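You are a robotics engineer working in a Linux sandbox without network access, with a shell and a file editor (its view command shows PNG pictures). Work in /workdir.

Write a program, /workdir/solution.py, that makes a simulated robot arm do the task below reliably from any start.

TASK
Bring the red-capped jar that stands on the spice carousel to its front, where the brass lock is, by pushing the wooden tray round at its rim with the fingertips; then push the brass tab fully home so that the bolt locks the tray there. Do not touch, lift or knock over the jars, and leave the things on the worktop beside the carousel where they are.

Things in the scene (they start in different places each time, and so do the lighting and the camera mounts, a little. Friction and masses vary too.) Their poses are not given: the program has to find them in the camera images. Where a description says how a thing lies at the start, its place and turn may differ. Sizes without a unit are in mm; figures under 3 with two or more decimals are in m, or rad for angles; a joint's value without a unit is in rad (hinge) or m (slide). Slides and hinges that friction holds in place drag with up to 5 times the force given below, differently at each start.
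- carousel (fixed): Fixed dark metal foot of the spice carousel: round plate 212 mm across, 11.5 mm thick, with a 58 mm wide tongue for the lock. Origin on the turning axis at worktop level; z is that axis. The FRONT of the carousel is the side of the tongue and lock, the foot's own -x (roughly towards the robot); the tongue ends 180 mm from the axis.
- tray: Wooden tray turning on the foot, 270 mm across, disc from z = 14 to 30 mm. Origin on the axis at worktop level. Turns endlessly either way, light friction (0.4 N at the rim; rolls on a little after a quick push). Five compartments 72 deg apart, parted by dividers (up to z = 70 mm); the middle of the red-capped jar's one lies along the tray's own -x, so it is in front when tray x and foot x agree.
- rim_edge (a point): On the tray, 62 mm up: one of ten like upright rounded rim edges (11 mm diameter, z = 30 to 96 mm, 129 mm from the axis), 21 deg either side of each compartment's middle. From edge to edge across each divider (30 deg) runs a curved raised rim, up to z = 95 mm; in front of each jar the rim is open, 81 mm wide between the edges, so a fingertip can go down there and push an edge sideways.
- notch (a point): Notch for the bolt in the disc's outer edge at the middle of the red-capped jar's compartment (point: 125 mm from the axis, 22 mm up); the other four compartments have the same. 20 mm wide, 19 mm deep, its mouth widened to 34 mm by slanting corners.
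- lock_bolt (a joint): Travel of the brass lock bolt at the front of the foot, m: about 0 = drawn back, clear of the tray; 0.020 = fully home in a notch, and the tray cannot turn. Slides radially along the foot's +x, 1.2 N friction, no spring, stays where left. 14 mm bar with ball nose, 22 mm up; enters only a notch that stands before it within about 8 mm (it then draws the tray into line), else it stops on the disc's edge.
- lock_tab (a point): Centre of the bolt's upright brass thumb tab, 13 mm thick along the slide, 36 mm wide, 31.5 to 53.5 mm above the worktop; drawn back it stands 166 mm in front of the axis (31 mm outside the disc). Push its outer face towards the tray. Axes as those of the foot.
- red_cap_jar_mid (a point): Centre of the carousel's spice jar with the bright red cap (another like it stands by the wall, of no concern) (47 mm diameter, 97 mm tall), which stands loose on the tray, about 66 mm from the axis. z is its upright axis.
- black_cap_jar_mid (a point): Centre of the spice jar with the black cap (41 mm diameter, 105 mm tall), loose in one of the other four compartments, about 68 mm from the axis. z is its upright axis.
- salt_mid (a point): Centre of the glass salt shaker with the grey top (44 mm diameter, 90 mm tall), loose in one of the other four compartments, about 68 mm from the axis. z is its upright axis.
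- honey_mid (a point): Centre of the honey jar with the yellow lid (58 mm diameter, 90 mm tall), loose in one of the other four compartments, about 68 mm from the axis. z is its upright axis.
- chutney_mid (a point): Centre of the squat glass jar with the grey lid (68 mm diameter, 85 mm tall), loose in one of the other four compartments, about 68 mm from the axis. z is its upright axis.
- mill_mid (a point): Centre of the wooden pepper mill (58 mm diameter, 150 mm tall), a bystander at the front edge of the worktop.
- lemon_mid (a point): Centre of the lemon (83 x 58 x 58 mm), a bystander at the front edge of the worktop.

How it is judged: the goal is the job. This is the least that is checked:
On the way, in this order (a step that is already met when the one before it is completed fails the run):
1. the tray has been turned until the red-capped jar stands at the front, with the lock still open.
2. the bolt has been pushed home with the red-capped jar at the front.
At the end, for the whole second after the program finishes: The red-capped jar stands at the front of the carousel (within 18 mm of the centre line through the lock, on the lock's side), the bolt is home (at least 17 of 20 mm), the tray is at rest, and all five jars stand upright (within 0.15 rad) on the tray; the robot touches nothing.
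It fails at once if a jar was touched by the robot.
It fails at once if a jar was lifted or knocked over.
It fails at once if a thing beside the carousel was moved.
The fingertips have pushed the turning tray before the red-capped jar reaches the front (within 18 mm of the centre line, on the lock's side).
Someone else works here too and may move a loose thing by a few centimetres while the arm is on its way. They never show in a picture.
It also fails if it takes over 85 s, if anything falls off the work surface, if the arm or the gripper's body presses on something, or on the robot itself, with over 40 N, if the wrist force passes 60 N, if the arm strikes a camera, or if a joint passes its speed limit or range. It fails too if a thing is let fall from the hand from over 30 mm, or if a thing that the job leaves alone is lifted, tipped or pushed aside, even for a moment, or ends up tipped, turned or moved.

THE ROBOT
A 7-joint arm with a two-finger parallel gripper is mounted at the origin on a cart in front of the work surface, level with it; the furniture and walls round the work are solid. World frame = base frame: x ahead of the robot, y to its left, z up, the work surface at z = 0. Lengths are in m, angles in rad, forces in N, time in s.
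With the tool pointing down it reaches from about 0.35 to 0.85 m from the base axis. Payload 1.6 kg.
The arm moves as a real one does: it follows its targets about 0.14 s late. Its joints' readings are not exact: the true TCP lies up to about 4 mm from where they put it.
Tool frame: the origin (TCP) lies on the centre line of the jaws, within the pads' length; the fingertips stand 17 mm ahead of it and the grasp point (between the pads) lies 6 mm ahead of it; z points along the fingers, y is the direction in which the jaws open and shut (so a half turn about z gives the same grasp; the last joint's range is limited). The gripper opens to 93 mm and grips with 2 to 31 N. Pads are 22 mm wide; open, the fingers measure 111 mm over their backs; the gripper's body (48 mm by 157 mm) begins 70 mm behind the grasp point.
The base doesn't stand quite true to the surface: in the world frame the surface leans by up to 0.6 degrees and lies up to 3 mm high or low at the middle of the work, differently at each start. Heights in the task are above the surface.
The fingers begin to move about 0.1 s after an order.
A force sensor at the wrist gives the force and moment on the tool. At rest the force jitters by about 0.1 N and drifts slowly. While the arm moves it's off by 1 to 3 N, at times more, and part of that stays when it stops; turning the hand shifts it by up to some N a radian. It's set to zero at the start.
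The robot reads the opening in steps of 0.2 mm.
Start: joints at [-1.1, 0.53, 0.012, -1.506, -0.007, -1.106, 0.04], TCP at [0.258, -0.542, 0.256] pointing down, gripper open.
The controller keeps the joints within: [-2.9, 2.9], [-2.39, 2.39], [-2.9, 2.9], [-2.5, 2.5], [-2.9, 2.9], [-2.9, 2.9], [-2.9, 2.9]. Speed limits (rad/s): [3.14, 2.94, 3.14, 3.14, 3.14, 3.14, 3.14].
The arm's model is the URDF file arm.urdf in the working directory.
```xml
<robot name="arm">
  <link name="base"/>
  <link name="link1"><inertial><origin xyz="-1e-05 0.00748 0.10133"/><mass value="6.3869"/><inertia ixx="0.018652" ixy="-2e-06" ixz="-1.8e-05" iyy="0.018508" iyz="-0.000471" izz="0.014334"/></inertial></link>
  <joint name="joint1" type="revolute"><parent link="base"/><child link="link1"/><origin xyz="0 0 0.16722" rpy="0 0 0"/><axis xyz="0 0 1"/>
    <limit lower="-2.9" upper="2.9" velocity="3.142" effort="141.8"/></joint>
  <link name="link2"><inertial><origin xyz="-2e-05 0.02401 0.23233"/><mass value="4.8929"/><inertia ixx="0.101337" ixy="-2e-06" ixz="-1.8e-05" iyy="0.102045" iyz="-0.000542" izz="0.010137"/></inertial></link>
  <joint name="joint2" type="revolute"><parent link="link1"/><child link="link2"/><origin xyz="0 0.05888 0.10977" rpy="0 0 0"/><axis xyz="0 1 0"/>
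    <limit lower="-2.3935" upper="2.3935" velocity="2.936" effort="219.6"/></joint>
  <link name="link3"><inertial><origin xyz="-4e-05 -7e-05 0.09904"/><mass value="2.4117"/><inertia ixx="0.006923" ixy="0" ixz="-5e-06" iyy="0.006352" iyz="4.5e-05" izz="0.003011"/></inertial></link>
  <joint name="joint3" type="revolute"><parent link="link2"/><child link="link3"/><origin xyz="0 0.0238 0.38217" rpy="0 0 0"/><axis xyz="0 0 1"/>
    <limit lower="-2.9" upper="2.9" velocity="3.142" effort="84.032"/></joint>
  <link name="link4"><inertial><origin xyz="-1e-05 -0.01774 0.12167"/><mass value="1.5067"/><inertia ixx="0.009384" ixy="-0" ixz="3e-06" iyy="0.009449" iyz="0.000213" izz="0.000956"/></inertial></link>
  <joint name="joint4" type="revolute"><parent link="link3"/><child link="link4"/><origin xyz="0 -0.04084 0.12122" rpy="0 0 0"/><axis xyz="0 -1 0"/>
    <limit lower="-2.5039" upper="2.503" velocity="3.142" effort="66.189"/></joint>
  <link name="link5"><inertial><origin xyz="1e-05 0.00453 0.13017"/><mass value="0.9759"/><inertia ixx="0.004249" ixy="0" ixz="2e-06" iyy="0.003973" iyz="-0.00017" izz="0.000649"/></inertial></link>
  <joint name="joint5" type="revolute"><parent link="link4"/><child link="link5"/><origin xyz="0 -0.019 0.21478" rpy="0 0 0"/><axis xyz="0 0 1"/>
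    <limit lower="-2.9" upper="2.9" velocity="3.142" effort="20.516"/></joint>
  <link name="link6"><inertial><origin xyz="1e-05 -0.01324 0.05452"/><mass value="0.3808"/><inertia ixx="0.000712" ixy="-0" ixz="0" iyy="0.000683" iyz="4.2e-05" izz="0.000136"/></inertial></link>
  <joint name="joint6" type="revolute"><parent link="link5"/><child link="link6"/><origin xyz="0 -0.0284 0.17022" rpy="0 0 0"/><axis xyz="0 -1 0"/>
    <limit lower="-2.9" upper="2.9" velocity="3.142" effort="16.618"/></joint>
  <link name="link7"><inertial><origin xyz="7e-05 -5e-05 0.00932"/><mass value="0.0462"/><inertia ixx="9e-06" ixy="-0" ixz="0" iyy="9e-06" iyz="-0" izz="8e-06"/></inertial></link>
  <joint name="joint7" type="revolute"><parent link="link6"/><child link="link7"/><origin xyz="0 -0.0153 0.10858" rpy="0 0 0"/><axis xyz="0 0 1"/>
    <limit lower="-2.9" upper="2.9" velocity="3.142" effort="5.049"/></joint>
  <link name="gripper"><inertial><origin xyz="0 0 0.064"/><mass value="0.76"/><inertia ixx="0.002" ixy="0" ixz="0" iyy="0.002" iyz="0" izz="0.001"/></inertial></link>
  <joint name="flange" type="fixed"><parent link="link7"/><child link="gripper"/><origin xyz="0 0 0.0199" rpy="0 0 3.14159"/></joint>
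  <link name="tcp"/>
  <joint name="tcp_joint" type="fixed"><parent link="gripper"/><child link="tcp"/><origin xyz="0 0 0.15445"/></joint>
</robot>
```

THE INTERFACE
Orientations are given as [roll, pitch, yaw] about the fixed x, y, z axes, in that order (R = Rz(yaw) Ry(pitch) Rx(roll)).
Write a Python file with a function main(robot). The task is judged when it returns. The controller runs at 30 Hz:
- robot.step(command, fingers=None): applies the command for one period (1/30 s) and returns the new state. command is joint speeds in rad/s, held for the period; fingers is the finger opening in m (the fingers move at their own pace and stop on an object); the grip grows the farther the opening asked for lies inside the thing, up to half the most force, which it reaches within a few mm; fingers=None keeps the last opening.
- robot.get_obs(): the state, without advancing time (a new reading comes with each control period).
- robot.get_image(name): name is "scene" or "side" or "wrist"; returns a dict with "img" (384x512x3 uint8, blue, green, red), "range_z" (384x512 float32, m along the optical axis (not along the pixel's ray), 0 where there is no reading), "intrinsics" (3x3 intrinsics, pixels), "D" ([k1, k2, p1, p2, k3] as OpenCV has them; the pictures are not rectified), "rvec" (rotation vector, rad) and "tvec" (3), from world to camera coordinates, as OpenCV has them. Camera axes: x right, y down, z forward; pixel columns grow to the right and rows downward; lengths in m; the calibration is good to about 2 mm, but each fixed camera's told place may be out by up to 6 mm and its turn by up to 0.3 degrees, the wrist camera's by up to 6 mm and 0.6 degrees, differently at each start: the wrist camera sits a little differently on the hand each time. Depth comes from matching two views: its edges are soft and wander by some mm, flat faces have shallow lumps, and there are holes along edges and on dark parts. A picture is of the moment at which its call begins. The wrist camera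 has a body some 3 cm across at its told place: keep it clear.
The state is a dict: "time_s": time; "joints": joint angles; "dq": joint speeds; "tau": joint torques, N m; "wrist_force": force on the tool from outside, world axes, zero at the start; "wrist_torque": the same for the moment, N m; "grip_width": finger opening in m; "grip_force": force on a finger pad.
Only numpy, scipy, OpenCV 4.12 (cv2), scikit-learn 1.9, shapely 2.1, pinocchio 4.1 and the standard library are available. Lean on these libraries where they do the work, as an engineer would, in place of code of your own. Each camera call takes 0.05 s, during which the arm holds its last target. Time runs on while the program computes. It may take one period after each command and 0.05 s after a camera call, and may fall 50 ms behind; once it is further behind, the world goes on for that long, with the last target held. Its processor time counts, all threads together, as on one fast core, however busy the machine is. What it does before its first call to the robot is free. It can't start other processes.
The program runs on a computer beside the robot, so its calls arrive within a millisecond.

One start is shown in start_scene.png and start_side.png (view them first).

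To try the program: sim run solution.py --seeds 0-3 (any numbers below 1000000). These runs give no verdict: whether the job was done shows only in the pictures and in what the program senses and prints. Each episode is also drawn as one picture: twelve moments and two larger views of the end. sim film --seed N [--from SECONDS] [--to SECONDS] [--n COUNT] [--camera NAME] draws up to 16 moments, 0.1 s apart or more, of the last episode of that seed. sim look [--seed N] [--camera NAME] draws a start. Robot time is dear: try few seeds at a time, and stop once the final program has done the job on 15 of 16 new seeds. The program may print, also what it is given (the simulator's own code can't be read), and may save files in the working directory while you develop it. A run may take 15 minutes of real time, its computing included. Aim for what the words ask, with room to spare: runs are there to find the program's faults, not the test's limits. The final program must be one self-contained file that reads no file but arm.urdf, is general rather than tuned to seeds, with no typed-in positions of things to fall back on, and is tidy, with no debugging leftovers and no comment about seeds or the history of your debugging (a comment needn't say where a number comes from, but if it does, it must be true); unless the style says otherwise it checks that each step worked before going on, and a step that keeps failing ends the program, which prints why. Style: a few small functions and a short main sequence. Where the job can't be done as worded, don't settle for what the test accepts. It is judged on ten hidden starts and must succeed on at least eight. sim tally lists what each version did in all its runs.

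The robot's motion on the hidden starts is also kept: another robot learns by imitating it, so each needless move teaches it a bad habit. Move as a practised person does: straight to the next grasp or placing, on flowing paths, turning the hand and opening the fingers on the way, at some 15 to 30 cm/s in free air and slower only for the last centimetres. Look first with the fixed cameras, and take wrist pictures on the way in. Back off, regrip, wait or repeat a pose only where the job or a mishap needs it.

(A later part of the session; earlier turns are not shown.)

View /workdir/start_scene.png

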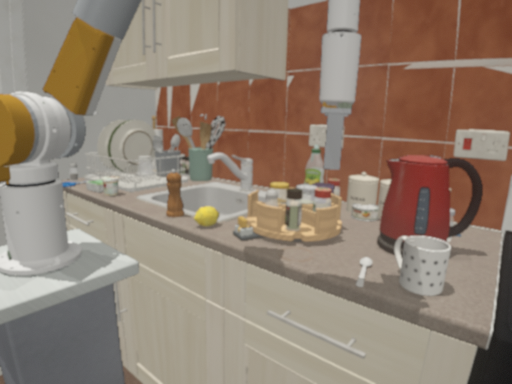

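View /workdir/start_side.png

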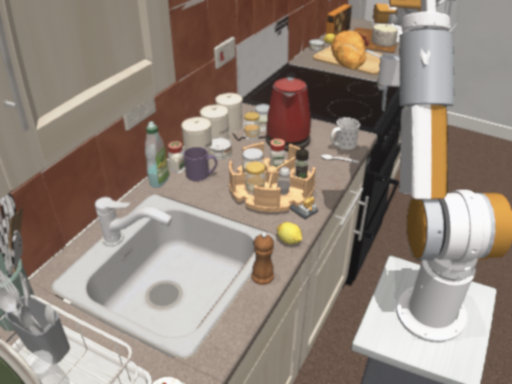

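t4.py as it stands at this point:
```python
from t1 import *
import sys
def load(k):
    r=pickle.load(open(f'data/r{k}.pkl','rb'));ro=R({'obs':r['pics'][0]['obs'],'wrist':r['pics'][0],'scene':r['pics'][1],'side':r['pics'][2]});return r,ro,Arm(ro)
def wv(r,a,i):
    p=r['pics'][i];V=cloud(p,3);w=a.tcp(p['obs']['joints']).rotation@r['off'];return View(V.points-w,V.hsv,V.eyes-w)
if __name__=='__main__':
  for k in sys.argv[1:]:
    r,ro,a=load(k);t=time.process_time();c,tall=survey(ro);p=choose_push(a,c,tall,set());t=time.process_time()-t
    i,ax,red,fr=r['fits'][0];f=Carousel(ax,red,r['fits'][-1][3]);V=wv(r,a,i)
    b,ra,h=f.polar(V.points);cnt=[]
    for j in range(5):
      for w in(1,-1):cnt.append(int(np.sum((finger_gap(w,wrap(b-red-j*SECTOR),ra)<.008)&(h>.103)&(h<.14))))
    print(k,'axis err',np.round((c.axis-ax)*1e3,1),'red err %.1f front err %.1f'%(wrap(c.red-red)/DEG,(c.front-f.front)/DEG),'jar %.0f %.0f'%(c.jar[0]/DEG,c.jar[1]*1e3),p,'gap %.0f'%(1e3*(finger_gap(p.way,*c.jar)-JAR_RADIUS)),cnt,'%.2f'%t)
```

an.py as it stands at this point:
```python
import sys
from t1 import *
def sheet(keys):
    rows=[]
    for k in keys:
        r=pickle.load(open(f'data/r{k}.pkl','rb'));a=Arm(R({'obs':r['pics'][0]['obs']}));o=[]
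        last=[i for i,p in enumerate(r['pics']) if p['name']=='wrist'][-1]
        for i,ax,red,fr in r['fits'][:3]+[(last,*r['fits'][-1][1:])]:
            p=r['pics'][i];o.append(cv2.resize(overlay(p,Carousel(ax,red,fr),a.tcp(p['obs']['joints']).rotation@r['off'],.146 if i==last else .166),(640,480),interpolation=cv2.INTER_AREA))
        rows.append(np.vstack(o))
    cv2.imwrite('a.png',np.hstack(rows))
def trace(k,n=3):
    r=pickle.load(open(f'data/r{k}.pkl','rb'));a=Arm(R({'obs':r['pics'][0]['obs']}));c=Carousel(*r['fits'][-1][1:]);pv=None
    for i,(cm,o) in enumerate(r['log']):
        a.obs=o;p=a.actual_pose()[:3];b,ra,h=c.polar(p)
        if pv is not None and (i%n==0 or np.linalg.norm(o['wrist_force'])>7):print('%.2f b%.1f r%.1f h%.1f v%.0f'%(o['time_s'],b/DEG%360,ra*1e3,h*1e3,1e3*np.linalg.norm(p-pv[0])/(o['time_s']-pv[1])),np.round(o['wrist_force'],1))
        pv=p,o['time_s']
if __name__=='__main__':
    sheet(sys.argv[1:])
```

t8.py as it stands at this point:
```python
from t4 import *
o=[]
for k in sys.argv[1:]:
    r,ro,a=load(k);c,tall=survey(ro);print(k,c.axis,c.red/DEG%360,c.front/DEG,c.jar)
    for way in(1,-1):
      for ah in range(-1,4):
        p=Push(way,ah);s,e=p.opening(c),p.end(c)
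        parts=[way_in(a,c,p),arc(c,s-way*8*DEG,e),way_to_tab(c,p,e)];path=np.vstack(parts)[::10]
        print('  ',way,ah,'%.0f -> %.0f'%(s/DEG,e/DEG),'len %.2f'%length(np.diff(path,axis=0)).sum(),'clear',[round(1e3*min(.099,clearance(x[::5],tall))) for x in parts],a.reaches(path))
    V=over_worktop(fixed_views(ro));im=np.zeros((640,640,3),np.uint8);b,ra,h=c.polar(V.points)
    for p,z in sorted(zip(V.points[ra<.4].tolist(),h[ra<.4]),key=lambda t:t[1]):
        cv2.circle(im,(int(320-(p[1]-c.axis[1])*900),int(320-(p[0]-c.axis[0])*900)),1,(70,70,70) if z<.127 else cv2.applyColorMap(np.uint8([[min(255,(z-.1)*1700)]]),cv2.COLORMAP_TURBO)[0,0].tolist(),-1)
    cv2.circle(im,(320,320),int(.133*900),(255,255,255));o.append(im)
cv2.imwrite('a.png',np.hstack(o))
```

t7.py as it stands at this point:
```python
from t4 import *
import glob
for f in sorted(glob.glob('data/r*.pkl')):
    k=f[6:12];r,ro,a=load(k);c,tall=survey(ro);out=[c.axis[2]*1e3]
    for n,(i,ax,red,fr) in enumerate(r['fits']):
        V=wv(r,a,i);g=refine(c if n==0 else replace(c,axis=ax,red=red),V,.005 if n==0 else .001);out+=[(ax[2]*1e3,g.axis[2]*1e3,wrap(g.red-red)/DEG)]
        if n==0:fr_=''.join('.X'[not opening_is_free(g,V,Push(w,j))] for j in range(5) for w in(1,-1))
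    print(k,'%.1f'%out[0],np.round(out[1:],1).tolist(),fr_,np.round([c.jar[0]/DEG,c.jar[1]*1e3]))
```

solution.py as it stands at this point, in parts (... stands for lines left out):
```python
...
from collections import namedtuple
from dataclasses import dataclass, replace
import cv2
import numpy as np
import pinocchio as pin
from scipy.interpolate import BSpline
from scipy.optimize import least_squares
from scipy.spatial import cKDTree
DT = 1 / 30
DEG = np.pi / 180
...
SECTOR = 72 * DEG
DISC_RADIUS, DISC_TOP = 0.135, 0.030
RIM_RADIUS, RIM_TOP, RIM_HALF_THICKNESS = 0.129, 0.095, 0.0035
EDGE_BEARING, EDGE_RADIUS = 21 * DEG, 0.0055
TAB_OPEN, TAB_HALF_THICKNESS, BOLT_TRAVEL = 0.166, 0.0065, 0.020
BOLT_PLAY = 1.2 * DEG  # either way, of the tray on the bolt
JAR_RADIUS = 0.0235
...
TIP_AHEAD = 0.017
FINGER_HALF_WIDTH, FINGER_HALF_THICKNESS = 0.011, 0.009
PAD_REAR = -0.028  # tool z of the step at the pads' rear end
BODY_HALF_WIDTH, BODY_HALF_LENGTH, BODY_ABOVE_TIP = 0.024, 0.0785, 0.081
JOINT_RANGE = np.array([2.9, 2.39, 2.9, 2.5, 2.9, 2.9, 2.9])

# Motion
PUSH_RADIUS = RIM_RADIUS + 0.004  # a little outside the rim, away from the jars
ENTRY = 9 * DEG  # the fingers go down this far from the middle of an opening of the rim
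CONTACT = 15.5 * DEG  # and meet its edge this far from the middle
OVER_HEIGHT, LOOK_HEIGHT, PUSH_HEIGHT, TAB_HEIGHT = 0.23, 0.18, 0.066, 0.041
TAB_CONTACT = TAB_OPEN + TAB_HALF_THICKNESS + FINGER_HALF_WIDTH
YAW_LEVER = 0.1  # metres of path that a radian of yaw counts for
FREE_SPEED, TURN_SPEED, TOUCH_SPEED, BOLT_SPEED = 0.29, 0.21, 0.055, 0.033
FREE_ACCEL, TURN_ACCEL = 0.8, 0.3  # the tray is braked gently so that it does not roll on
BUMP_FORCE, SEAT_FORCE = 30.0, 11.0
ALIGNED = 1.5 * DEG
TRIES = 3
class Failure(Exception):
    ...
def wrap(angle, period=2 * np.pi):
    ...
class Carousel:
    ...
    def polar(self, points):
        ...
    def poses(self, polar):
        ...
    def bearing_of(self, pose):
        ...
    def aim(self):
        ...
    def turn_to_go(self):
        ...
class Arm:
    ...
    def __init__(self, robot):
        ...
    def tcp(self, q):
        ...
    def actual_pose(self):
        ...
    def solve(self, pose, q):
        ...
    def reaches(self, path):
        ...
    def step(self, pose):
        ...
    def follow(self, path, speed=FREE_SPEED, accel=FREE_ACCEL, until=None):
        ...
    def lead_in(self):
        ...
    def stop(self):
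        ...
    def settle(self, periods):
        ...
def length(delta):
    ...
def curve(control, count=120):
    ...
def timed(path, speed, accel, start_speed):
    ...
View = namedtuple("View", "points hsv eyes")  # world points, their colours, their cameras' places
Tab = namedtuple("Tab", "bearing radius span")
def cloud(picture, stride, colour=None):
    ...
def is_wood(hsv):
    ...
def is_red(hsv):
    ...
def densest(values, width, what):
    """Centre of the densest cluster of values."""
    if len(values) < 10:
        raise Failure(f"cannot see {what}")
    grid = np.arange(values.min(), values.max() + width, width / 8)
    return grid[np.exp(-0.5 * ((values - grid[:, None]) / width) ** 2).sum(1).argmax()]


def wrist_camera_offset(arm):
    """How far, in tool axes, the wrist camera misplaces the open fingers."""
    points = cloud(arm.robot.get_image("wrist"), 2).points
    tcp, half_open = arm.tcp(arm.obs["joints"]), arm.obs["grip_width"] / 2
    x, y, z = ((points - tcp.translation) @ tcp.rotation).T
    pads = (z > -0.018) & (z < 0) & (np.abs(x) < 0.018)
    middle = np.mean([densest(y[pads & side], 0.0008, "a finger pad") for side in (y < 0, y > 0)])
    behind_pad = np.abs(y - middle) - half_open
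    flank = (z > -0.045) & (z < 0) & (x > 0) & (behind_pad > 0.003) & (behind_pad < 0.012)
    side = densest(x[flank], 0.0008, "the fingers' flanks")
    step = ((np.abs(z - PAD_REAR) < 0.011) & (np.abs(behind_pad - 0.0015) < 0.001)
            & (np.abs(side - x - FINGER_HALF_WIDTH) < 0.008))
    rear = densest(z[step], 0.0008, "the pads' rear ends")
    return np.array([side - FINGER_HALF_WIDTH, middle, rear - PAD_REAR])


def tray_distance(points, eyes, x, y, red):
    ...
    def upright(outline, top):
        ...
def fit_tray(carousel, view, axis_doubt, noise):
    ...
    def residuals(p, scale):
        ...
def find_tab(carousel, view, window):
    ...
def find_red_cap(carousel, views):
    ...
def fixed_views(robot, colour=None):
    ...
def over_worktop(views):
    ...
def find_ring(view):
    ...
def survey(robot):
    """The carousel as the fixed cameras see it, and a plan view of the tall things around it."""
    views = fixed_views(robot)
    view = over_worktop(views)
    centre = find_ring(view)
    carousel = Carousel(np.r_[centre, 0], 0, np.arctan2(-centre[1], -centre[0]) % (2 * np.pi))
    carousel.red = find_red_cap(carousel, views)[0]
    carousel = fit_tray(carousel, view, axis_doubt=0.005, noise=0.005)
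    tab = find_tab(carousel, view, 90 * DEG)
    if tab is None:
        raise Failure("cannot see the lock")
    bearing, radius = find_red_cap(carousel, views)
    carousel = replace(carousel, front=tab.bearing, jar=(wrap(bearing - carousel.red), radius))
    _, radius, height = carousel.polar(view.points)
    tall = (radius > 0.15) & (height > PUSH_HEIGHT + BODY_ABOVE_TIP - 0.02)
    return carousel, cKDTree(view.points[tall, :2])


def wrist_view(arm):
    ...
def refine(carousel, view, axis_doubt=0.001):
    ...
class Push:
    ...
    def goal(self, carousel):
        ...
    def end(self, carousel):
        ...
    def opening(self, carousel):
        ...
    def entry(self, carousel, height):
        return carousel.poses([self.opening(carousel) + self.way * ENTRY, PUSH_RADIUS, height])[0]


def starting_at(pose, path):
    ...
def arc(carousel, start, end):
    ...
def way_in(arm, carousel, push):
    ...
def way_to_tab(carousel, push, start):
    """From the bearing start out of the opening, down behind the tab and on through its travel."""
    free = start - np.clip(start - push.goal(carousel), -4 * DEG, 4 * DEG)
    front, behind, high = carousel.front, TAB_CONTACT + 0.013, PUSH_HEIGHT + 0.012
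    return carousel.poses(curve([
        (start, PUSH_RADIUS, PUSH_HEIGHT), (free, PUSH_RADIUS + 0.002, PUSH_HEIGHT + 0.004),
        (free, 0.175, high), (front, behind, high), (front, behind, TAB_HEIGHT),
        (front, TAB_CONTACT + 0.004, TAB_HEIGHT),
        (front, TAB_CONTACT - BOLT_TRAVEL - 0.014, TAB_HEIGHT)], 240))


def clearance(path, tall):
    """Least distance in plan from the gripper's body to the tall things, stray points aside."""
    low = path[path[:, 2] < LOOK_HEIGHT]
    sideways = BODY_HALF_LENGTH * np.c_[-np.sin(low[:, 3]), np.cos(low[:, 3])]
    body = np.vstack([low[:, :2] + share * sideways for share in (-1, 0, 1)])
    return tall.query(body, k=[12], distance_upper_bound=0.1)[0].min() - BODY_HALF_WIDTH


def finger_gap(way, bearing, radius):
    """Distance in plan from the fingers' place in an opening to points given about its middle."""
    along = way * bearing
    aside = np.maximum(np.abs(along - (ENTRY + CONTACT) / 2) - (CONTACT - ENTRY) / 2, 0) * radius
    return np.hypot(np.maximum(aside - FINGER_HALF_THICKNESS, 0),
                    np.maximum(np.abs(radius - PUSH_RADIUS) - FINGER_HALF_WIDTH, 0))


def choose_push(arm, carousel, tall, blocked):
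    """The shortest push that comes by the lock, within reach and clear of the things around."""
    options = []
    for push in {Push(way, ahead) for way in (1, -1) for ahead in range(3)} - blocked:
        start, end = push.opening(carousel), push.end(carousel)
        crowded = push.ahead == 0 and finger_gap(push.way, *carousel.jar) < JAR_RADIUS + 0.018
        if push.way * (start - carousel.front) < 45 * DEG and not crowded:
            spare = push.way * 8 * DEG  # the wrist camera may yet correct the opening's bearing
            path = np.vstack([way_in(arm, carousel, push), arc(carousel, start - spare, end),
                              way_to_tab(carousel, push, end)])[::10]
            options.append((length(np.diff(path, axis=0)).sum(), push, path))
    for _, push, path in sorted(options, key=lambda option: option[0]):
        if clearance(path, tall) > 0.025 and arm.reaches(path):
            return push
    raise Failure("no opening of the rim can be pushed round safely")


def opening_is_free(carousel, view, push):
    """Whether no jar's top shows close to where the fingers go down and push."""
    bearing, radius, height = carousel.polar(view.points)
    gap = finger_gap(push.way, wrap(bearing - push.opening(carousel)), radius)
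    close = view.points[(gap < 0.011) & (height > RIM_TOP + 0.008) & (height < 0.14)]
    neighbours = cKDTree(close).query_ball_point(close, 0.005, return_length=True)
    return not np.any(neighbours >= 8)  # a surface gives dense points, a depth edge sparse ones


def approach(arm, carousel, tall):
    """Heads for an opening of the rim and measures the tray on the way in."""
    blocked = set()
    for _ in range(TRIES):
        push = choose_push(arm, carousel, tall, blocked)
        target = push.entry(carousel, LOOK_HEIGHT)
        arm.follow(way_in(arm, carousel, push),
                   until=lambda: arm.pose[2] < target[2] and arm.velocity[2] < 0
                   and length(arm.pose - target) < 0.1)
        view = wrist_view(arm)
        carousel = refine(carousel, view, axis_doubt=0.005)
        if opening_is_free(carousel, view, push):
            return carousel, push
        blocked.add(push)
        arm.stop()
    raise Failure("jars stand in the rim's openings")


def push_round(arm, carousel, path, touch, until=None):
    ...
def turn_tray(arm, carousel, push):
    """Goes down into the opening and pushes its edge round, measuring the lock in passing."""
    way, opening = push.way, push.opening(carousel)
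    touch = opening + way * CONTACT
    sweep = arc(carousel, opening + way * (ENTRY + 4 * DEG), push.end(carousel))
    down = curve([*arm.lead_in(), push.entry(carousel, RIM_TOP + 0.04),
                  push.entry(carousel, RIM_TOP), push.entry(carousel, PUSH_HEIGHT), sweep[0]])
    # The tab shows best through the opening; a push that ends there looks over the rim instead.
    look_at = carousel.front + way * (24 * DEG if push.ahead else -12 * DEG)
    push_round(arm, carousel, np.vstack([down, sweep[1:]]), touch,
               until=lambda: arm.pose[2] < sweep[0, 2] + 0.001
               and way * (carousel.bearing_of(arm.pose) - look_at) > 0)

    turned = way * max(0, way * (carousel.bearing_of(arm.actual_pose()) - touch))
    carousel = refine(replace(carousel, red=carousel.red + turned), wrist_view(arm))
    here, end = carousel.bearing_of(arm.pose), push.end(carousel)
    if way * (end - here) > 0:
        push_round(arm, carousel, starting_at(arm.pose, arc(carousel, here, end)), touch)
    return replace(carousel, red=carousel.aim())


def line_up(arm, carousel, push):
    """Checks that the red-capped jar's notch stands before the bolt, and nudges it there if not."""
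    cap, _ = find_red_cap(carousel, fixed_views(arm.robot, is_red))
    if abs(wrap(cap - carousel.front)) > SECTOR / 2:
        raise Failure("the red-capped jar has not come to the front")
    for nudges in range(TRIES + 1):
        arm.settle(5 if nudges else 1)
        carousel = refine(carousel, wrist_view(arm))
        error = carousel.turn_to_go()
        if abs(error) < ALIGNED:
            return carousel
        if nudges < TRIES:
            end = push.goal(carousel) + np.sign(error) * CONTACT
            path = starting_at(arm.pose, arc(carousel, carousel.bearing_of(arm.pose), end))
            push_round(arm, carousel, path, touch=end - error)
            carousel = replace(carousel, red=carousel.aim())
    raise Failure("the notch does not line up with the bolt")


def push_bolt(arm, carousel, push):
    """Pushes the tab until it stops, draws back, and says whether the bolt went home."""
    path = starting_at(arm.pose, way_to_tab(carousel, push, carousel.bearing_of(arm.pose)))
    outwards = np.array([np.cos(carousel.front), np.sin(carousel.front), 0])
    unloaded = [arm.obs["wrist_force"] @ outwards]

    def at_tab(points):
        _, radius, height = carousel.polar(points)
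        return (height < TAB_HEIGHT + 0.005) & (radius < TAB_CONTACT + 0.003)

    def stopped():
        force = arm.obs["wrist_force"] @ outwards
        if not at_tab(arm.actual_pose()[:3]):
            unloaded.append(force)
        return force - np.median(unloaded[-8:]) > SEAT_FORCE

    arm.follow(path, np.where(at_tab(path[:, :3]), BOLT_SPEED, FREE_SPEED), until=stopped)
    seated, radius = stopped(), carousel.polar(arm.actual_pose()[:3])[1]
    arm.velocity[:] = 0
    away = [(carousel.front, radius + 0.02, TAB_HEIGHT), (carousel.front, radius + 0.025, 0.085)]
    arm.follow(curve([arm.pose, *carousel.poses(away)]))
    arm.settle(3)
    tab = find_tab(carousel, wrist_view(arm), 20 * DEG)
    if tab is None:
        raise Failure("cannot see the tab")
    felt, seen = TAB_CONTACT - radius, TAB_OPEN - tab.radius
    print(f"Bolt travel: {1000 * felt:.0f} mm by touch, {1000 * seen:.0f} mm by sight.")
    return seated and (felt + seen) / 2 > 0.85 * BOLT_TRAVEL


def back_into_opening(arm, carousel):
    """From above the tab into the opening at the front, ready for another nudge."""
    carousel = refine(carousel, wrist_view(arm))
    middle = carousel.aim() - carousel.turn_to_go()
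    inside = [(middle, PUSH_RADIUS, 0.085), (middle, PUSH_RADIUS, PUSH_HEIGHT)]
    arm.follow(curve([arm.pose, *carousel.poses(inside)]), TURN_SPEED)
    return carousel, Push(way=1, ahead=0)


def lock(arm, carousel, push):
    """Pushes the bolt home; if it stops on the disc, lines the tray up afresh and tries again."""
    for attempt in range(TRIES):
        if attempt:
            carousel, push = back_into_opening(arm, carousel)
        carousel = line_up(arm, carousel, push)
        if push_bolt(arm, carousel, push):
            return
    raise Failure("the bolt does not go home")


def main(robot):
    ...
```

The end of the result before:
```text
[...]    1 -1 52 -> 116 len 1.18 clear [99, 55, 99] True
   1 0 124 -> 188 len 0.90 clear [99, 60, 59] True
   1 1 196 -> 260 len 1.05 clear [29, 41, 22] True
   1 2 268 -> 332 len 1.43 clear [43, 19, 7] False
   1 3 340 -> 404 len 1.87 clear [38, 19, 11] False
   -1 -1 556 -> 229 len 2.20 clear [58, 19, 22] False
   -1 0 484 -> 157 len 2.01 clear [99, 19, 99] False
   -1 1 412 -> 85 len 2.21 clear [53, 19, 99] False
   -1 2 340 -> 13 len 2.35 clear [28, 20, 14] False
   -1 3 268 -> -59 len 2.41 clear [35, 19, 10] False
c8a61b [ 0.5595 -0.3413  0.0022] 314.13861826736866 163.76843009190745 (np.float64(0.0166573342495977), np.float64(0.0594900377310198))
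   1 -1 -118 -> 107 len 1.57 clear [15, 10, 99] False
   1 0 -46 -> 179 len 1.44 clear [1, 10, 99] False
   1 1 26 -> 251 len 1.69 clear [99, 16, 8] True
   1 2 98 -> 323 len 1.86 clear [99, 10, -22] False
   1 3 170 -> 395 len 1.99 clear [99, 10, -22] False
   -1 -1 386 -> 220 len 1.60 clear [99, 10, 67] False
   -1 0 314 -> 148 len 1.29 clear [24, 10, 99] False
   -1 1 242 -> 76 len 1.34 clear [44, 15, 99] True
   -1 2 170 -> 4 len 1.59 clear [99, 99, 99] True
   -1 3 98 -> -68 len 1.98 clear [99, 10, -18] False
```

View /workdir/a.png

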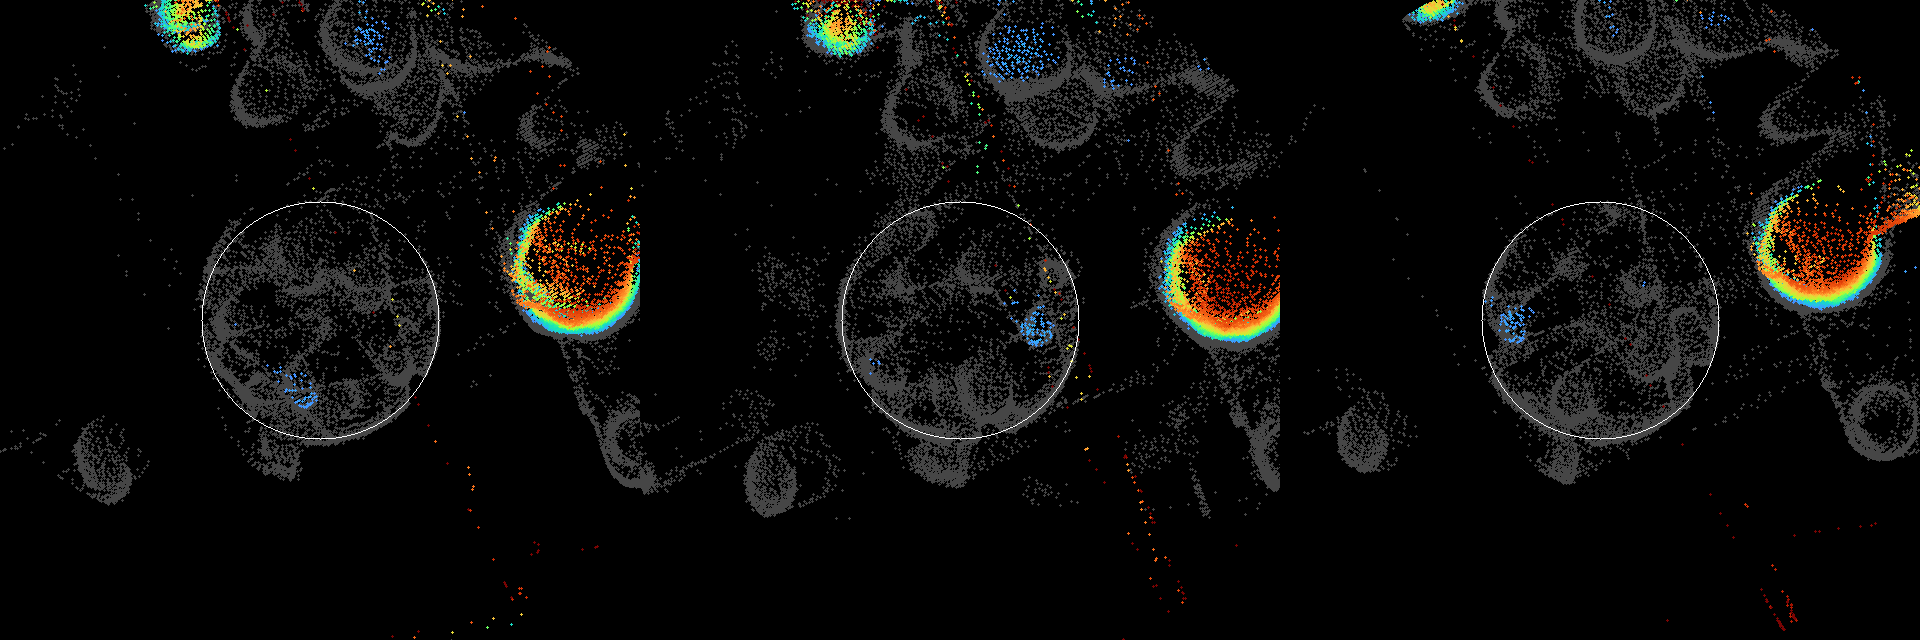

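```bash
cd /workdir; cat > t9.py <<'E'
from t4 import *
import glob
o=[]
for f in sorted(glob.glob('data/r*.pkl')):
    k=f[6:12];r,ro,a=load(k);c,tall=survey(ro);views=fixed_views(ro)
    im=np.zeros((400,400,3),np.uint8)
    def put(P,col,c,rad=1):
        b,ra,h=c.polar(P);m=(h>.103)&(h<.145)&(ra<.15);b=b-c.red
        for x,y in zip(ra[m]*np.cos(b[m]),ra[m]*np.sin(b[m])):cv2.circle(im,(int(200+x*1400),int(200-y*1400)),rad,col,-1)
    for i,ax,red,fr in r['fits'][:2]:put(wv(r,a,i).points,(110,110,110),Carousel(ax,red,fr))
    put(views[0].points,(255,120,0),c);put(views[1].points,(0,255,255),c)
    for j in range(5):
        for s in(-1,1):
            t=j*SECTOR+s*EDGE_BEARING;cv2.circle(im,(int(200+180.6*np.cos(t)),int(200-180.6*np.sin(t))),8,(0,0,255))
    cv2.circle(im,(200,200),171,(0,100,0));cv2.putText(im,k,(0,15),0,.5,(255,255,255));o.append(im)
cv2.imwrite('a.png',np.vstack([np.hstack(o[i:i+4]) for i in range(0,12,4)]))
E
python t9.py; python -c "
from an import *;trace('7b3e86',2)" | sed -n 24,48p
```

View /workdir/a.png

```text
1.89 b152.8 r64.9 h204.4 v287 [ 0.7 -0.4 -0.9]
1.96 b136.2 r63.5 h199.7 v288 [ 1.3  0.7 -1. ]
2.02 b120.4 r67.2 h194.2 v288 [ 1.2 -0.6 -0. ]
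2.14 b101.3 r81.6 h183.2 v216 [ 0.6 -0.5 -1. ]
2.21 b95.7 r89.2 h177.7 v192 [-1.1 -0.4 -0.4]
2.27 b89.7 r98.6 h170.6 v243 [-1.   0.1  0.9]
2.34 b84.6 r110.0 h160.6 v270 [0.2 0.3 0.5]
2.41 b81.2 r120.5 h148.4 v257 [ 0.9  1.7 -0. ]
2.48 b79.3 r128.1 h135.8 v221 [0.2 0.6 0.3]
2.54 b78.0 r131.9 h123.7 v188 [0.6 0.2 0.4]
2.61 b77.5 r133.2 h111.5 v188 [ 0.3 -0.4  0.9]
2.67 b77.5 r133.3 h98.6 v195 [-0.4 -0.5  0.6]
2.74 b77.8 r133.3 h86.1 v181 [ 1.7 -0.4 -0.7]
2.81 b78.4 r133.3 h76.0 v143 [ 0.2 -0.6 -1.3]
2.88 b79.7 r133.4 h69.4 v97 [ 0.2 -0.5 -1. ]
2.94 b81.5 r133.5 h66.4 v75 [-0.2 -0.7 -0.6]
3.01 b83.2 r133.6 h65.9 v57 [-0.1 -0.8 -0.3]
3.08 b84.4 r133.6 h66.6 v39 [ 2.6 -0.5 -2.8]
3.14 b85.4 r133.5 h67.2 v41 [ 1.4 -0.2 -0.7]
3.21 b86.8 r133.4 h67.3 v53 [ 1.4 -0.4 -0.2]
3.27 b88.7 r133.3 h67.2 v69 [ 1.5 -0.7  0.2]
3.34 b91.0 r133.2 h67.0 v86 [1.1 0.5 0.3]
3.41 b93.8 r133.1 h67.0 v102 [0.3 0.5 0.8]
3.48 b97.1 r133.0 h67.0 v118 [ 0.6  1.1 -0.8]
3.54 b100.8 r132.8 h67.0 v133 [ 1.3  1.7 -0.1]
```

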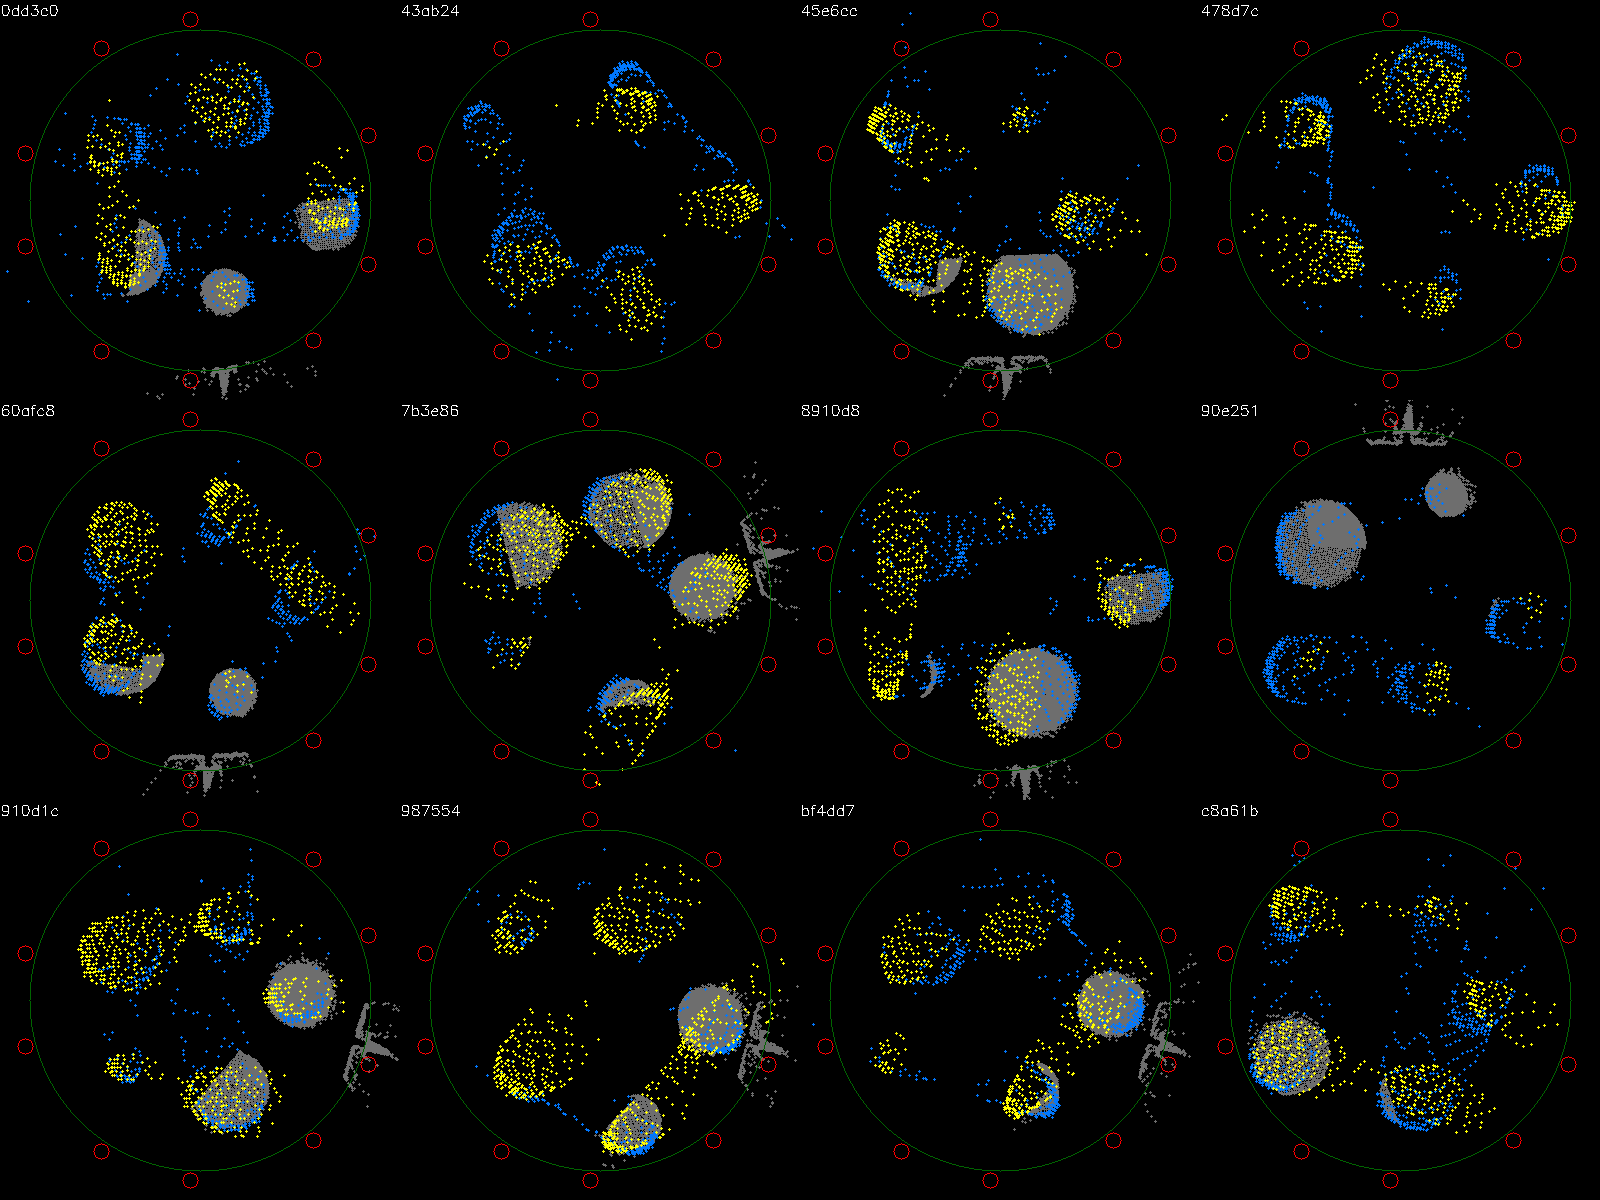

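```bash
cd /workdir; cp solution.py v1.py; python - <<'E'
s=open('solution.py').read()
def rep(a,b,n=1):
    global s
    assert s.count(a)==n,(a,s.count(a));s=s.replace(a,b)
def between(a,b,new):
    global s
    i=s.index(a);j=s.index(b,i);s=s[:i]+new+s[j:]
between("PUSH_RADIUS = ","OVER_HEIGHT,",'''# In an opening of the rim the fingers keep outwards and close to the edge, away from the jar.
# They come down at ENTRY, are on the pushing circle at READY and meet the edge at CONTACT,
# all bearings from the opening's middle.
ENTRY, READY, CONTACT = 9 * DEG, 14 * DEG, 15.5 * DEG
ENTRY_RADIUS, PUSH_RADIUS = 0.143, 0.135
''')
rep("self.way * ENTRY, PUSH_RADIUS","self.way * ENTRY, ENTRY_RADIUS")
rep("way * (ENTRY + 4 * DEG)","way * READY")
rep('''    tall = (radius > 0.15) & (height > PUSH_HEIGHT + BODY_ABOVE_TIP - 0.02)
    return carousel, cKDTree(view.points[tall, :2])
''','''    tall = (radius > 0.15) & (radius < 0.35) & (height > PUSH_HEIGHT + BODY_ABOVE_TIP - 0.02)
    return carousel, cKDTree(solid(view.points[tall], 0.012)[:, :2])
''')
rep('''def wrist_camera_offset''','''def solid(points, reach):
    """The points with many others within reach, which the stray ones at depth edges lack."""
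    return points[cKDTree(points).query_ball_point(points, reach, return_length=True) >= 8]


def wrist_camera_offset''')
between("    free = start - np.clip","        (front, TAB_CONTACT + 0.004",'''    back = np.sign(push.goal(carousel) - start) * 2.5 * DEG
    front, behind, high = carousel.front, TAB_CONTACT + 0.013, PUSH_HEIGHT + 0.012
    return carousel.poses(curve([
        (start, PUSH_RADIUS, PUSH_HEIGHT), (start + back, PUSH_RADIUS + 0.004, PUSH_HEIGHT + 0.003),
        (start + 2.5 * back, 0.162, high), (front, behind, high), (front, behind, TAB_HEIGHT),
''')
between("def clearance","def approach",'''def clearance(path, tall):
    """Least distance in plan from the outline of the gripper's body to the tall things."""
    low = path[path[:, 2] < LOOK_HEIGHT]
    across = np.c_[np.cos(low[:, 3]), np.sin(low[:, 3])]
    along = np.c_[-across[:, 1], across[:, 0]]
    outline = [low[:, :2] + a * BODY_HALF_WIDTH * across + b * BODY_HALF_LENGTH * along
               for a in (-1, 1) for b in np.linspace(-1, 1, 5)]
    return tall.query(np.vstack(outline), distance_upper_bound=0.05)[0].min()


def finger_gap(way, bearing, radius):
    """Distance in plan from the fingers' places in an opening to points given about its middle."""
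    gaps = []
    for place, out in ((ENTRY, ENTRY_RADIUS), (READY, PUSH_RADIUS), (CONTACT, PUSH_RADIUS)):
        turn = way * bearing - place
        aside = np.abs(radius * np.sin(turn)) - FINGER_HALF_THICKNESS
        inside = np.abs(radius * np.cos(turn) - out) - FINGER_HALF_WIDTH
        gaps.append(np.hypot(np.maximum(aside, 0), np.maximum(inside, 0)))
    return np.min(gaps, axis=0)


def choose_push(arm, carousel, tall, blocked):
    """The shortest push within reach, counting each doubt about it as so much more path."""
    options = []
    for push in {Push(way, ahead) for way in (1, -1) for ahead in range(-1, 3)} - blocked:
        start, end = push.opening(carousel), push.end(carousel)
        path = np.vstack([way_in(arm, carousel, push), arc(carousel, start, end),
                          way_to_tab(carousel, push, end)])[::6]
        room = clearance(path, tall)
        crowded = push.ahead == 0 and finger_gap(push.way, *carousel.jar) < JAR_RADIUS + 0.015
        misses_lock = push.ahead < 0 or push.way * (start - carousel.front) > 45 * DEG
        doubts = 0.4 * crowded + 0.3 * (room < 0.025) + 0.1 * misses_lock
        if room > 0.015:
            options.append((length(np.diff(path, axis=0)).sum() + doubts, push, path))
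    for _, push, path in sorted(options, key=lambda option: option[0]):
        if arm.reaches(path):
            return push
    raise Failure("no opening of the rim can be pushed round safely")


def edge_is_free(carousel, view, opening, way):
    """Whether no jar's top shows close to where the fingers come in and push."""
    bearing, radius, height = carousel.polar(view.points)
    tops = (height > RIM_TOP + 0.008) & (height < 0.14) & (radius < RIM_RADIUS + 0.005)
    close = finger_gap(way, bearing[tops] - opening, radius[tops]) < 0.010
    return len(solid(view.points[tops][close], 0.005)) == 0


''')
rep("def finger_gap(way, bearing","def finger_gap(way, bearing")
rep("opening_is_free(carousel, view, push):\n            return","edge_is_free(carousel, view, push.opening(carousel), push.way):\n            return")
between("def line_up","def push_bolt",'''def nudge(arm, carousel, push):
    """Pushes whichever edge of the fingers' opening brings the notch before the bolt."""
    way, here = np.sign(carousel.turn_to_go()), carousel.bearing_of(arm.pose)
    opening, end = push.goal(carousel) - carousel.turn_to_go(), push.goal(carousel) + way * CONTACT
    if way * (here - opening) > ENTRY:
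        path = starting_at(arm.pose, arc(carousel, here, end))
    else:
        sweep = arc(carousel, opening + way * READY, end)
        round_jar = carousel.poses([(bearing, ENTRY_RADIUS + 0.003, PUSH_HEIGHT)
                                    for bearing in (here + way * 4 * DEG, opening + way * ENTRY)])
        path = np.vstack([curve([arm.pose, *round_jar, sweep[0]]), sweep[1:]])
    push_round(arm, carousel, path, opening + way * CONTACT)
    arm.settle(5)
    return replace(carousel, red=carousel.aim())


def line_up(arm, carousel, push):
    """Checks that the red-capped jar's notch stands before the bolt, and nudges it there if not."""
    cap, _ = find_red_cap(carousel, fixed_views(arm.robot, is_red))
    if abs(wrap(cap - carousel.front)) > SECTOR / 2:
        raise Failure("the red-capped jar has not come to the front")
    arm.settle(1)
    for _ in range(TRIES):
        carousel = refine(carousel, wrist_view(arm))
        if abs(carousel.turn_to_go()) < ALIGNED:
            return carousel
        carousel = nudge(arm, carousel, push)
    raise Failure("the notch does not line up with the bolt")


''')
rep("[(middle, PUSH_RADIUS, 0.085), (middle, PUSH_RADIUS, PUSH_HEIGHT)]","[(middle, ENTRY_RADIUS, 0.085), (middle, ENTRY_RADIUS, PUSH_HEIGHT)]")
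open('solution.py','w').write(s)
E
cat > t8.py <<'E'
from t4 import *
import glob
for f in sorted(glob.glob('data/r*.pkl')):
    k=f[6:12];r,ro,a=load(k);c,tall=survey(ro);t=time.process_time();p=choose_push(a,c,tall,set());t=time.process_time()-t;out=[]
    for way in(1,-1):
      for ah in range(-1,3):
        q=Push(way,ah);s,e=q.opening(c),q.end(c);path=np.vstack([way_in(a,c,q),arc(c,s,e),way_to_tab(c,q,e)])[::6];cl=min(.05,clearance(path,tall))
        if a.reaches(path):out.append('%+d/%d:%.2f,%d'%(way,ah,length(np.diff(path,axis=0)).sum(),cl*1e3))
    g=''
    if r['fits']:
        w=Carousel(*r['fits'][0][1:]);V=wv(r,a,r['fits'][0][0]);b,ra,h=w.polar(V.points);P=solid(V.points[(h>.103)&(h<.14)&(ra<.134)],.005);b,ra,h=w.polar(P)
        g=[(int(1e3*finger_gap(way,b-w.red-j*SECTOR,ra).min()),'.X'[not edge_is_free(w,V,w.red+j*SECTOR,way)]) for j in range(5) for way in(1,-1)];g=[x for x in g if x[0]<20]
    print(k,p,'redgap %.0f'%(1e3*(finger_gap(p.way,*c.jar)-JAR_RADIUS)),out,g,'%.2f'%t)
E
OMP_NUM_THREADS=1 python t8.py; awk 'length>100' solution.py
```

```text
0dd3c0 Push(way=-1, ahead=1) redgap 8 ['-1/-1:1.02,0', '-1/0:0.71,50', '-1/1:1.04,50', '-1/2:1.42,50'] [(11, '.')] 0.04
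43ab24 Push(way=1, ahead=1) redgap 3 ['+1/-1:1.22,50', '+1/0:0.98,50', '+1/1:1.07,32']  0.05
45e6cc Push(way=-1, ahead=1) redgap 37 ['+1/1:1.75,50', '-1/1:1.34,50', '-1/2:1.59,50'] [] 0.07
478d7c Push(way=1, ahead=1) redgap 10 ['+1/-1:1.15,50', '+1/0:0.86,50', '+1/1:1.00,30']  0.05
60afc8 Push(way=-1, ahead=1) redgap 32 ['+1/1:1.68,50', '-1/1:1.38,50', '-1/2:1.58,50'] [] 0.07
7b3e86 Push(way=1, ahead=0) redgap 28 ['+1/0:1.08,50', '+1/1:1.18,50'] [] 0.05
8910d8 Push(way=-1, ahead=0) redgap 22 ['-1/-1:1.06,50', '-1/0:0.80,50', '-1/1:1.15,50'] [(8, 'X'), (15, '.')] 0.05
90e251 Push(way=1, ahead=0) redgap 25 ['+1/0:1.16,50', '+1/1:1.29,50'] [] 0.05
910d1c Push(way=-1, ahead=0) redgap 32 ['+1/1:1.80,50', '-1/0:1.17,50', '-1/1:1.26,50', '-1/2:1.60,50'] [] 0.05
987554 Push(way=-1, ahead=1) redgap 16 ['-1/0:0.92,22', '-1/1:1.10,50', '-1/2:1.50,50'] [(17, '.')] 0.05
bf4dd7 Push(way=-1, ahead=0) redgap 29 ['-1/0:0.88,50', '-1/1:1.13,50'] [] 0.04
c8a61b Push(way=-1, ahead=1) redgap 43 ['+1/1:1.66,21', '-1/1:1.29,40', '-1/2:1.54,50'] [(10, '.')] 0.05
```

```bash
cd /workdir; python - <<'E'
s=open('solution.py').read()
def rep(a,b,n=1):
    global s
    assert s.count(a)==n,(a,s.count(a));s=s.replace(a,b)
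rep("(radius < RIM_RADIUS + 0.005)","(radius < RIM_RADIUS)")
rep("def nudge(arm, carousel, push):","def nudge(arm, carousel, push, view):")
rep('''    else:
        sweep = arc(carousel, opening + way * READY, end)''','''    elif not edge_is_free(carousel, view, opening, way):
        raise Failure("a jar stands too close to the edge that would bring the tray back")
    else:
        sweep = arc(carousel, opening + way * READY, end)''')
rep('''        carousel = refine(carousel, wrist_view(arm))
        if abs(''','''        view = wrist_view(arm)
        carousel = refine(carousel, view)
        if abs(''')
rep("nudge(arm, carousel, push)\n","nudge(arm, carousel, push, view)\n")
open('solution.py','w').write(s)
t=open('dbg_tail.py').read().replace("data/r{k}","data/f{k}")
open('f2.py','w').write(s.replace("here, end = carousel.bearing_of(arm.pose), push.end(carousel)","here, end = carousel.bearing_of(arm.pose), push.end(carousel)+way*6*DEG")+t)
open('f3.py','w').write(s.replace("here, end = carousel.bearing_of(arm.pose), push.end(carousel)","here, end = carousel.bearing_of(arm.pose), push.end(carousel)-way*9*DEG").replace("        carousel = line_up(arm, carousel, push)","        if attempt: carousel = line_up(arm, carousel, push)")+t)
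E
cat solution.py dbg_tail.py > dbg.py; sim run dbg.py --seeds 108,111,114,2,101; sim run f2.py --seeds 7; sim run f3.py --seeds 4
```

```text
seed 108: ran (9.09 s, 0.11 s of it while the program computed)
  peaks (forces smoothed over 0.04 s; joint_speed as a share of its limit): {'wrist_N': 21.68, 'joint_speed': 0.54}
  printed:
    off [-4.4 -0.5  2.9]
    survey [ 0.5789 -0.3092 -0.0001] 163.6 jar 2 103 Push(way=1, ahead=1) from 164 to 236
    fit t=1.49 [ 585.5 -306.9    4.3] red 94.67 (was 92.10) front 162.93 left 68.26 [162.9 162.1  11.2]
    fit t=2.61 [ 587.9 -303.5    3.9] red 97.86 (was 96.29) front 163.69 left 65.83 [163.7 163.4  10.7]
    fit t=4.12 [ 587.2 -302.7    3.9] red 164.31 (was 163.69) front 163.69 left -0.62 None
    Bolt travel: 21 mm by touch, 22 mm by sight.
    The red-capped jar is at the front and the tray is locked.
    rec 43ab24
seed 111: ran (8.72 s, 0.07 s of it while the program computed)
  peaks (forces smoothed over 0.04 s; joint_speed as a share of its limit): {'wrist_N': 19.94, 'joint_speed': 0.51}
  printed:
    off [-2.5  1.4 -0.5]
    survey [ 0.5945 -0.2909  0.0062] 172.6 jar -3 102 Push(way=1, ahead=1) from 196 to 245
    fit t=1.42 [ 597.2 -284.2    5.8] red 125.65 (was 124.25) front 175.20 left 49.55 [175.2 164.   11. ]
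    fit t=2.17 [ 596.5 -284.2    5.8] red 125.63 (was 125.65) front 175.60 left 49.97 [175.6 164.2  10.6]
    fit t=3.78 [ 594.9 -285.2    5.5] red 176.50 (was 175.60) front 175.60 left -0.90 None
    Bolt travel: 22 mm by touch, 23 mm by sight.
    The red-capped jar is at the front and the tray is locked.
    rec 478d7c
seed 114: ran (10.09 s, 0.07 s of it while the program computed)
  peaks (forces smoothed over 0.04 s; joint_speed as a share of its limit): {'wrist_N': 19.36, 'joint_speed': 0.59}
  printed:
    off [-2.2  0.2  2.7]
    survey [ 0.5595 -0.3413  0.0022] 163.8 jar 1 59 Push(way=-1, ahead=1) from 242 to 92
    fit t=1.39 [ 558.3 -341.5    2.8] red 314.69 (was 314.14) front 166.53 left -148.15 [166.5 162.8  11. ]
    fit t=3.71 [ 559.3 -342.1    2.1] red 238.50 (was 238.79) front 165.87 left -72.63 [165.9 163.   10.6]
    fit t=5.16 [ 559.4 -343.4    2.1] red 165.56 (was 165.87) front 165.87 left 0.32 None
    Bolt travel: 19 mm by touch, 20 mm by sight.
    The red-capped jar is at the front and the tray is locked.
    rec c8a61b
seed 2: ran (7.97 s, 0.12 s of it while the program computed)
  peaks (forces smoothed over 0.04 s; joint_speed as a share of its limit): {'wrist_N': 22.27, 'joint_speed': 0.45}
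  printed:
    off [-4.6  1.   0.5]
    survey [ 0.5566 -0.2527 -0.0026] 154.1 jar 4 86 Push(way=-1, ahead=0) from 209 to 154
    fit t=1.50 [ 564.7 -252.7    0.3] red 210.36 (was 209.20) front 155.89 left -54.47 [155.9 161.9  10.6]
    fit t=3.02 [ 564.1 -252.9    0.9] red 191.77 (was 192.18) front 154.90 left -36.87 [154.9 162.5  10.7]
    fit t=3.97 [ 564.4 -253.1    0.9] red 154.50 (was 154.90) front 154.90 left 0.40 [150.8 165.    3.9]
    Bolt travel: 20 mm by touch, 21 mm by sight.
    The red-capped jar is at the front and the tray is locked.
    rec 8910d8
seed 101: ran (9.97 s, 0.09 s of it while the program computed)
  peaks (forces smoothed over 0.04 s; joint_speed as a share of its limit): {'wrist_N': 17.44, 'joint_speed': 0.6}
  printed:
    off [-2.7  0.5 -2.5]
    survey [ 0.5572 -0.3386  0.0002] 171.0 jar -4 64 Push(way=-1, ahead=1) from 239 to 99
    fit t=1.41 [ 553.8 -336.2    1. ] red 314.52 (was 311.46) front 173.41 left -141.11 [173.4 162.1  11.2]
    fit t=3.62 [ 556.1 -335.6    0.7] red 246.49 (was 245.96) front 173.07 left -73.42 [173.1 163.   10.2]
    fit t=5.08 [ 557.  -337.4    0.3] red 173.26 (was 173.07) front 173.07 left -0.19 None
    Bolt travel: 18 mm by touch, 19 mm by sight.
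    The red-capped jar is at the front and the tray is locked.
    rec df05bc
seed 2 drawn, picture: /workdir/pics/film_47_2.png
seed 101 drawn, picture: /workdir/pics/film_47_101.png
seed 108 drawn, picture: /workdir/pics/film_47_108.png
seed 111 drawn, picture: /workdir/pics/film_47_111.png
seed 114 drawn, picture: /workdir/pics/film_47_114.png
5 run
seed 7: ran (10.43 s, 0.07 s of it while the program computed)
  peaks (forces smoothed over 0.04 s; joint_speed as a share of its limit): {'wrist_N': 21.56, 'joint_speed': 0.5}
  printed:
    off [-0.9 -1.4 -1.2]
    survey [ 0.5513 -0.2826  0.0033] 158.8 jar 1 75 Push(way=1, ahead=0) from 68 to 159
    fit t=2.02 [ 559.  -282.2    1.7] red 70.10 (was 67.61) front 160.03 left 89.93 [160.  162.3  10.9]
    fit t=4.10 [ 558.6 -282.     2.2] red 123.77 (was 123.78) front 159.77 left 36.01 [159.8 163.1  10.7]
    fit t=5.08 [ 557.4 -281.7    1.6] red 165.56 (was 159.77) front 160.17 left -5.39 [160.2 162.1  10.9]
    fit t=6.43 [ 558.4 -282.2    2.2] red 159.91 (was 160.17) front 159.84 left -0.07 [159.8 162.9  10.8]
    Bolt travel: 20 mm by touch, 20 mm by sight.
    The red-capped jar is at the front and the tray is locked.
    rec 7b3e86
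seed 7 drawn, picture: /workdir/pics/film_48_7.png
1 run
seed 4: ran (8.49 s, 0.06 s of it while the program computed)
  peaks (forces smoothed over 0.04 s; joint_speed as a share of its limit): {'wrist_N': 20.58, 'joint_speed': 0.49}
  printed:
    off [0.7 0.3 4.5]
    survey [ 0.5611 -0.2999  0.0043] 155.1 jar 0 75 Push(way=-1, ahead=0) from 242 to 155
    fit t=1.44 [ 564.5 -298.9    5.3] red 244.29 (was 241.83) front 155.08 left -89.22 None
    fit t=3.46 [ 566.3 -299.5    5.6] red 190.81 (was 191.39) front 155.37 left -35.44 [155.4 164.   10.7]
    Bolt travel: 7 mm by touch, 7 mm by sight.
    fit t=6.33 [ 567.6 -299.     5.6] red 164.33 (was 155.37) front 155.09 left -9.23 [155.1 159.7  11.1]
    fit t=7.14 [ 566.7 -299.5    5.5] red 164.19 (was 164.33) front 155.09 left -9.10 [153.7 157.7   8.5]
    Stopped: a jar stands too close to the edge that would bring the tray back.
    rec bf4dd7
seed 4 drawn, picture: /workdir/pics/film_49_4.png
1 run
```

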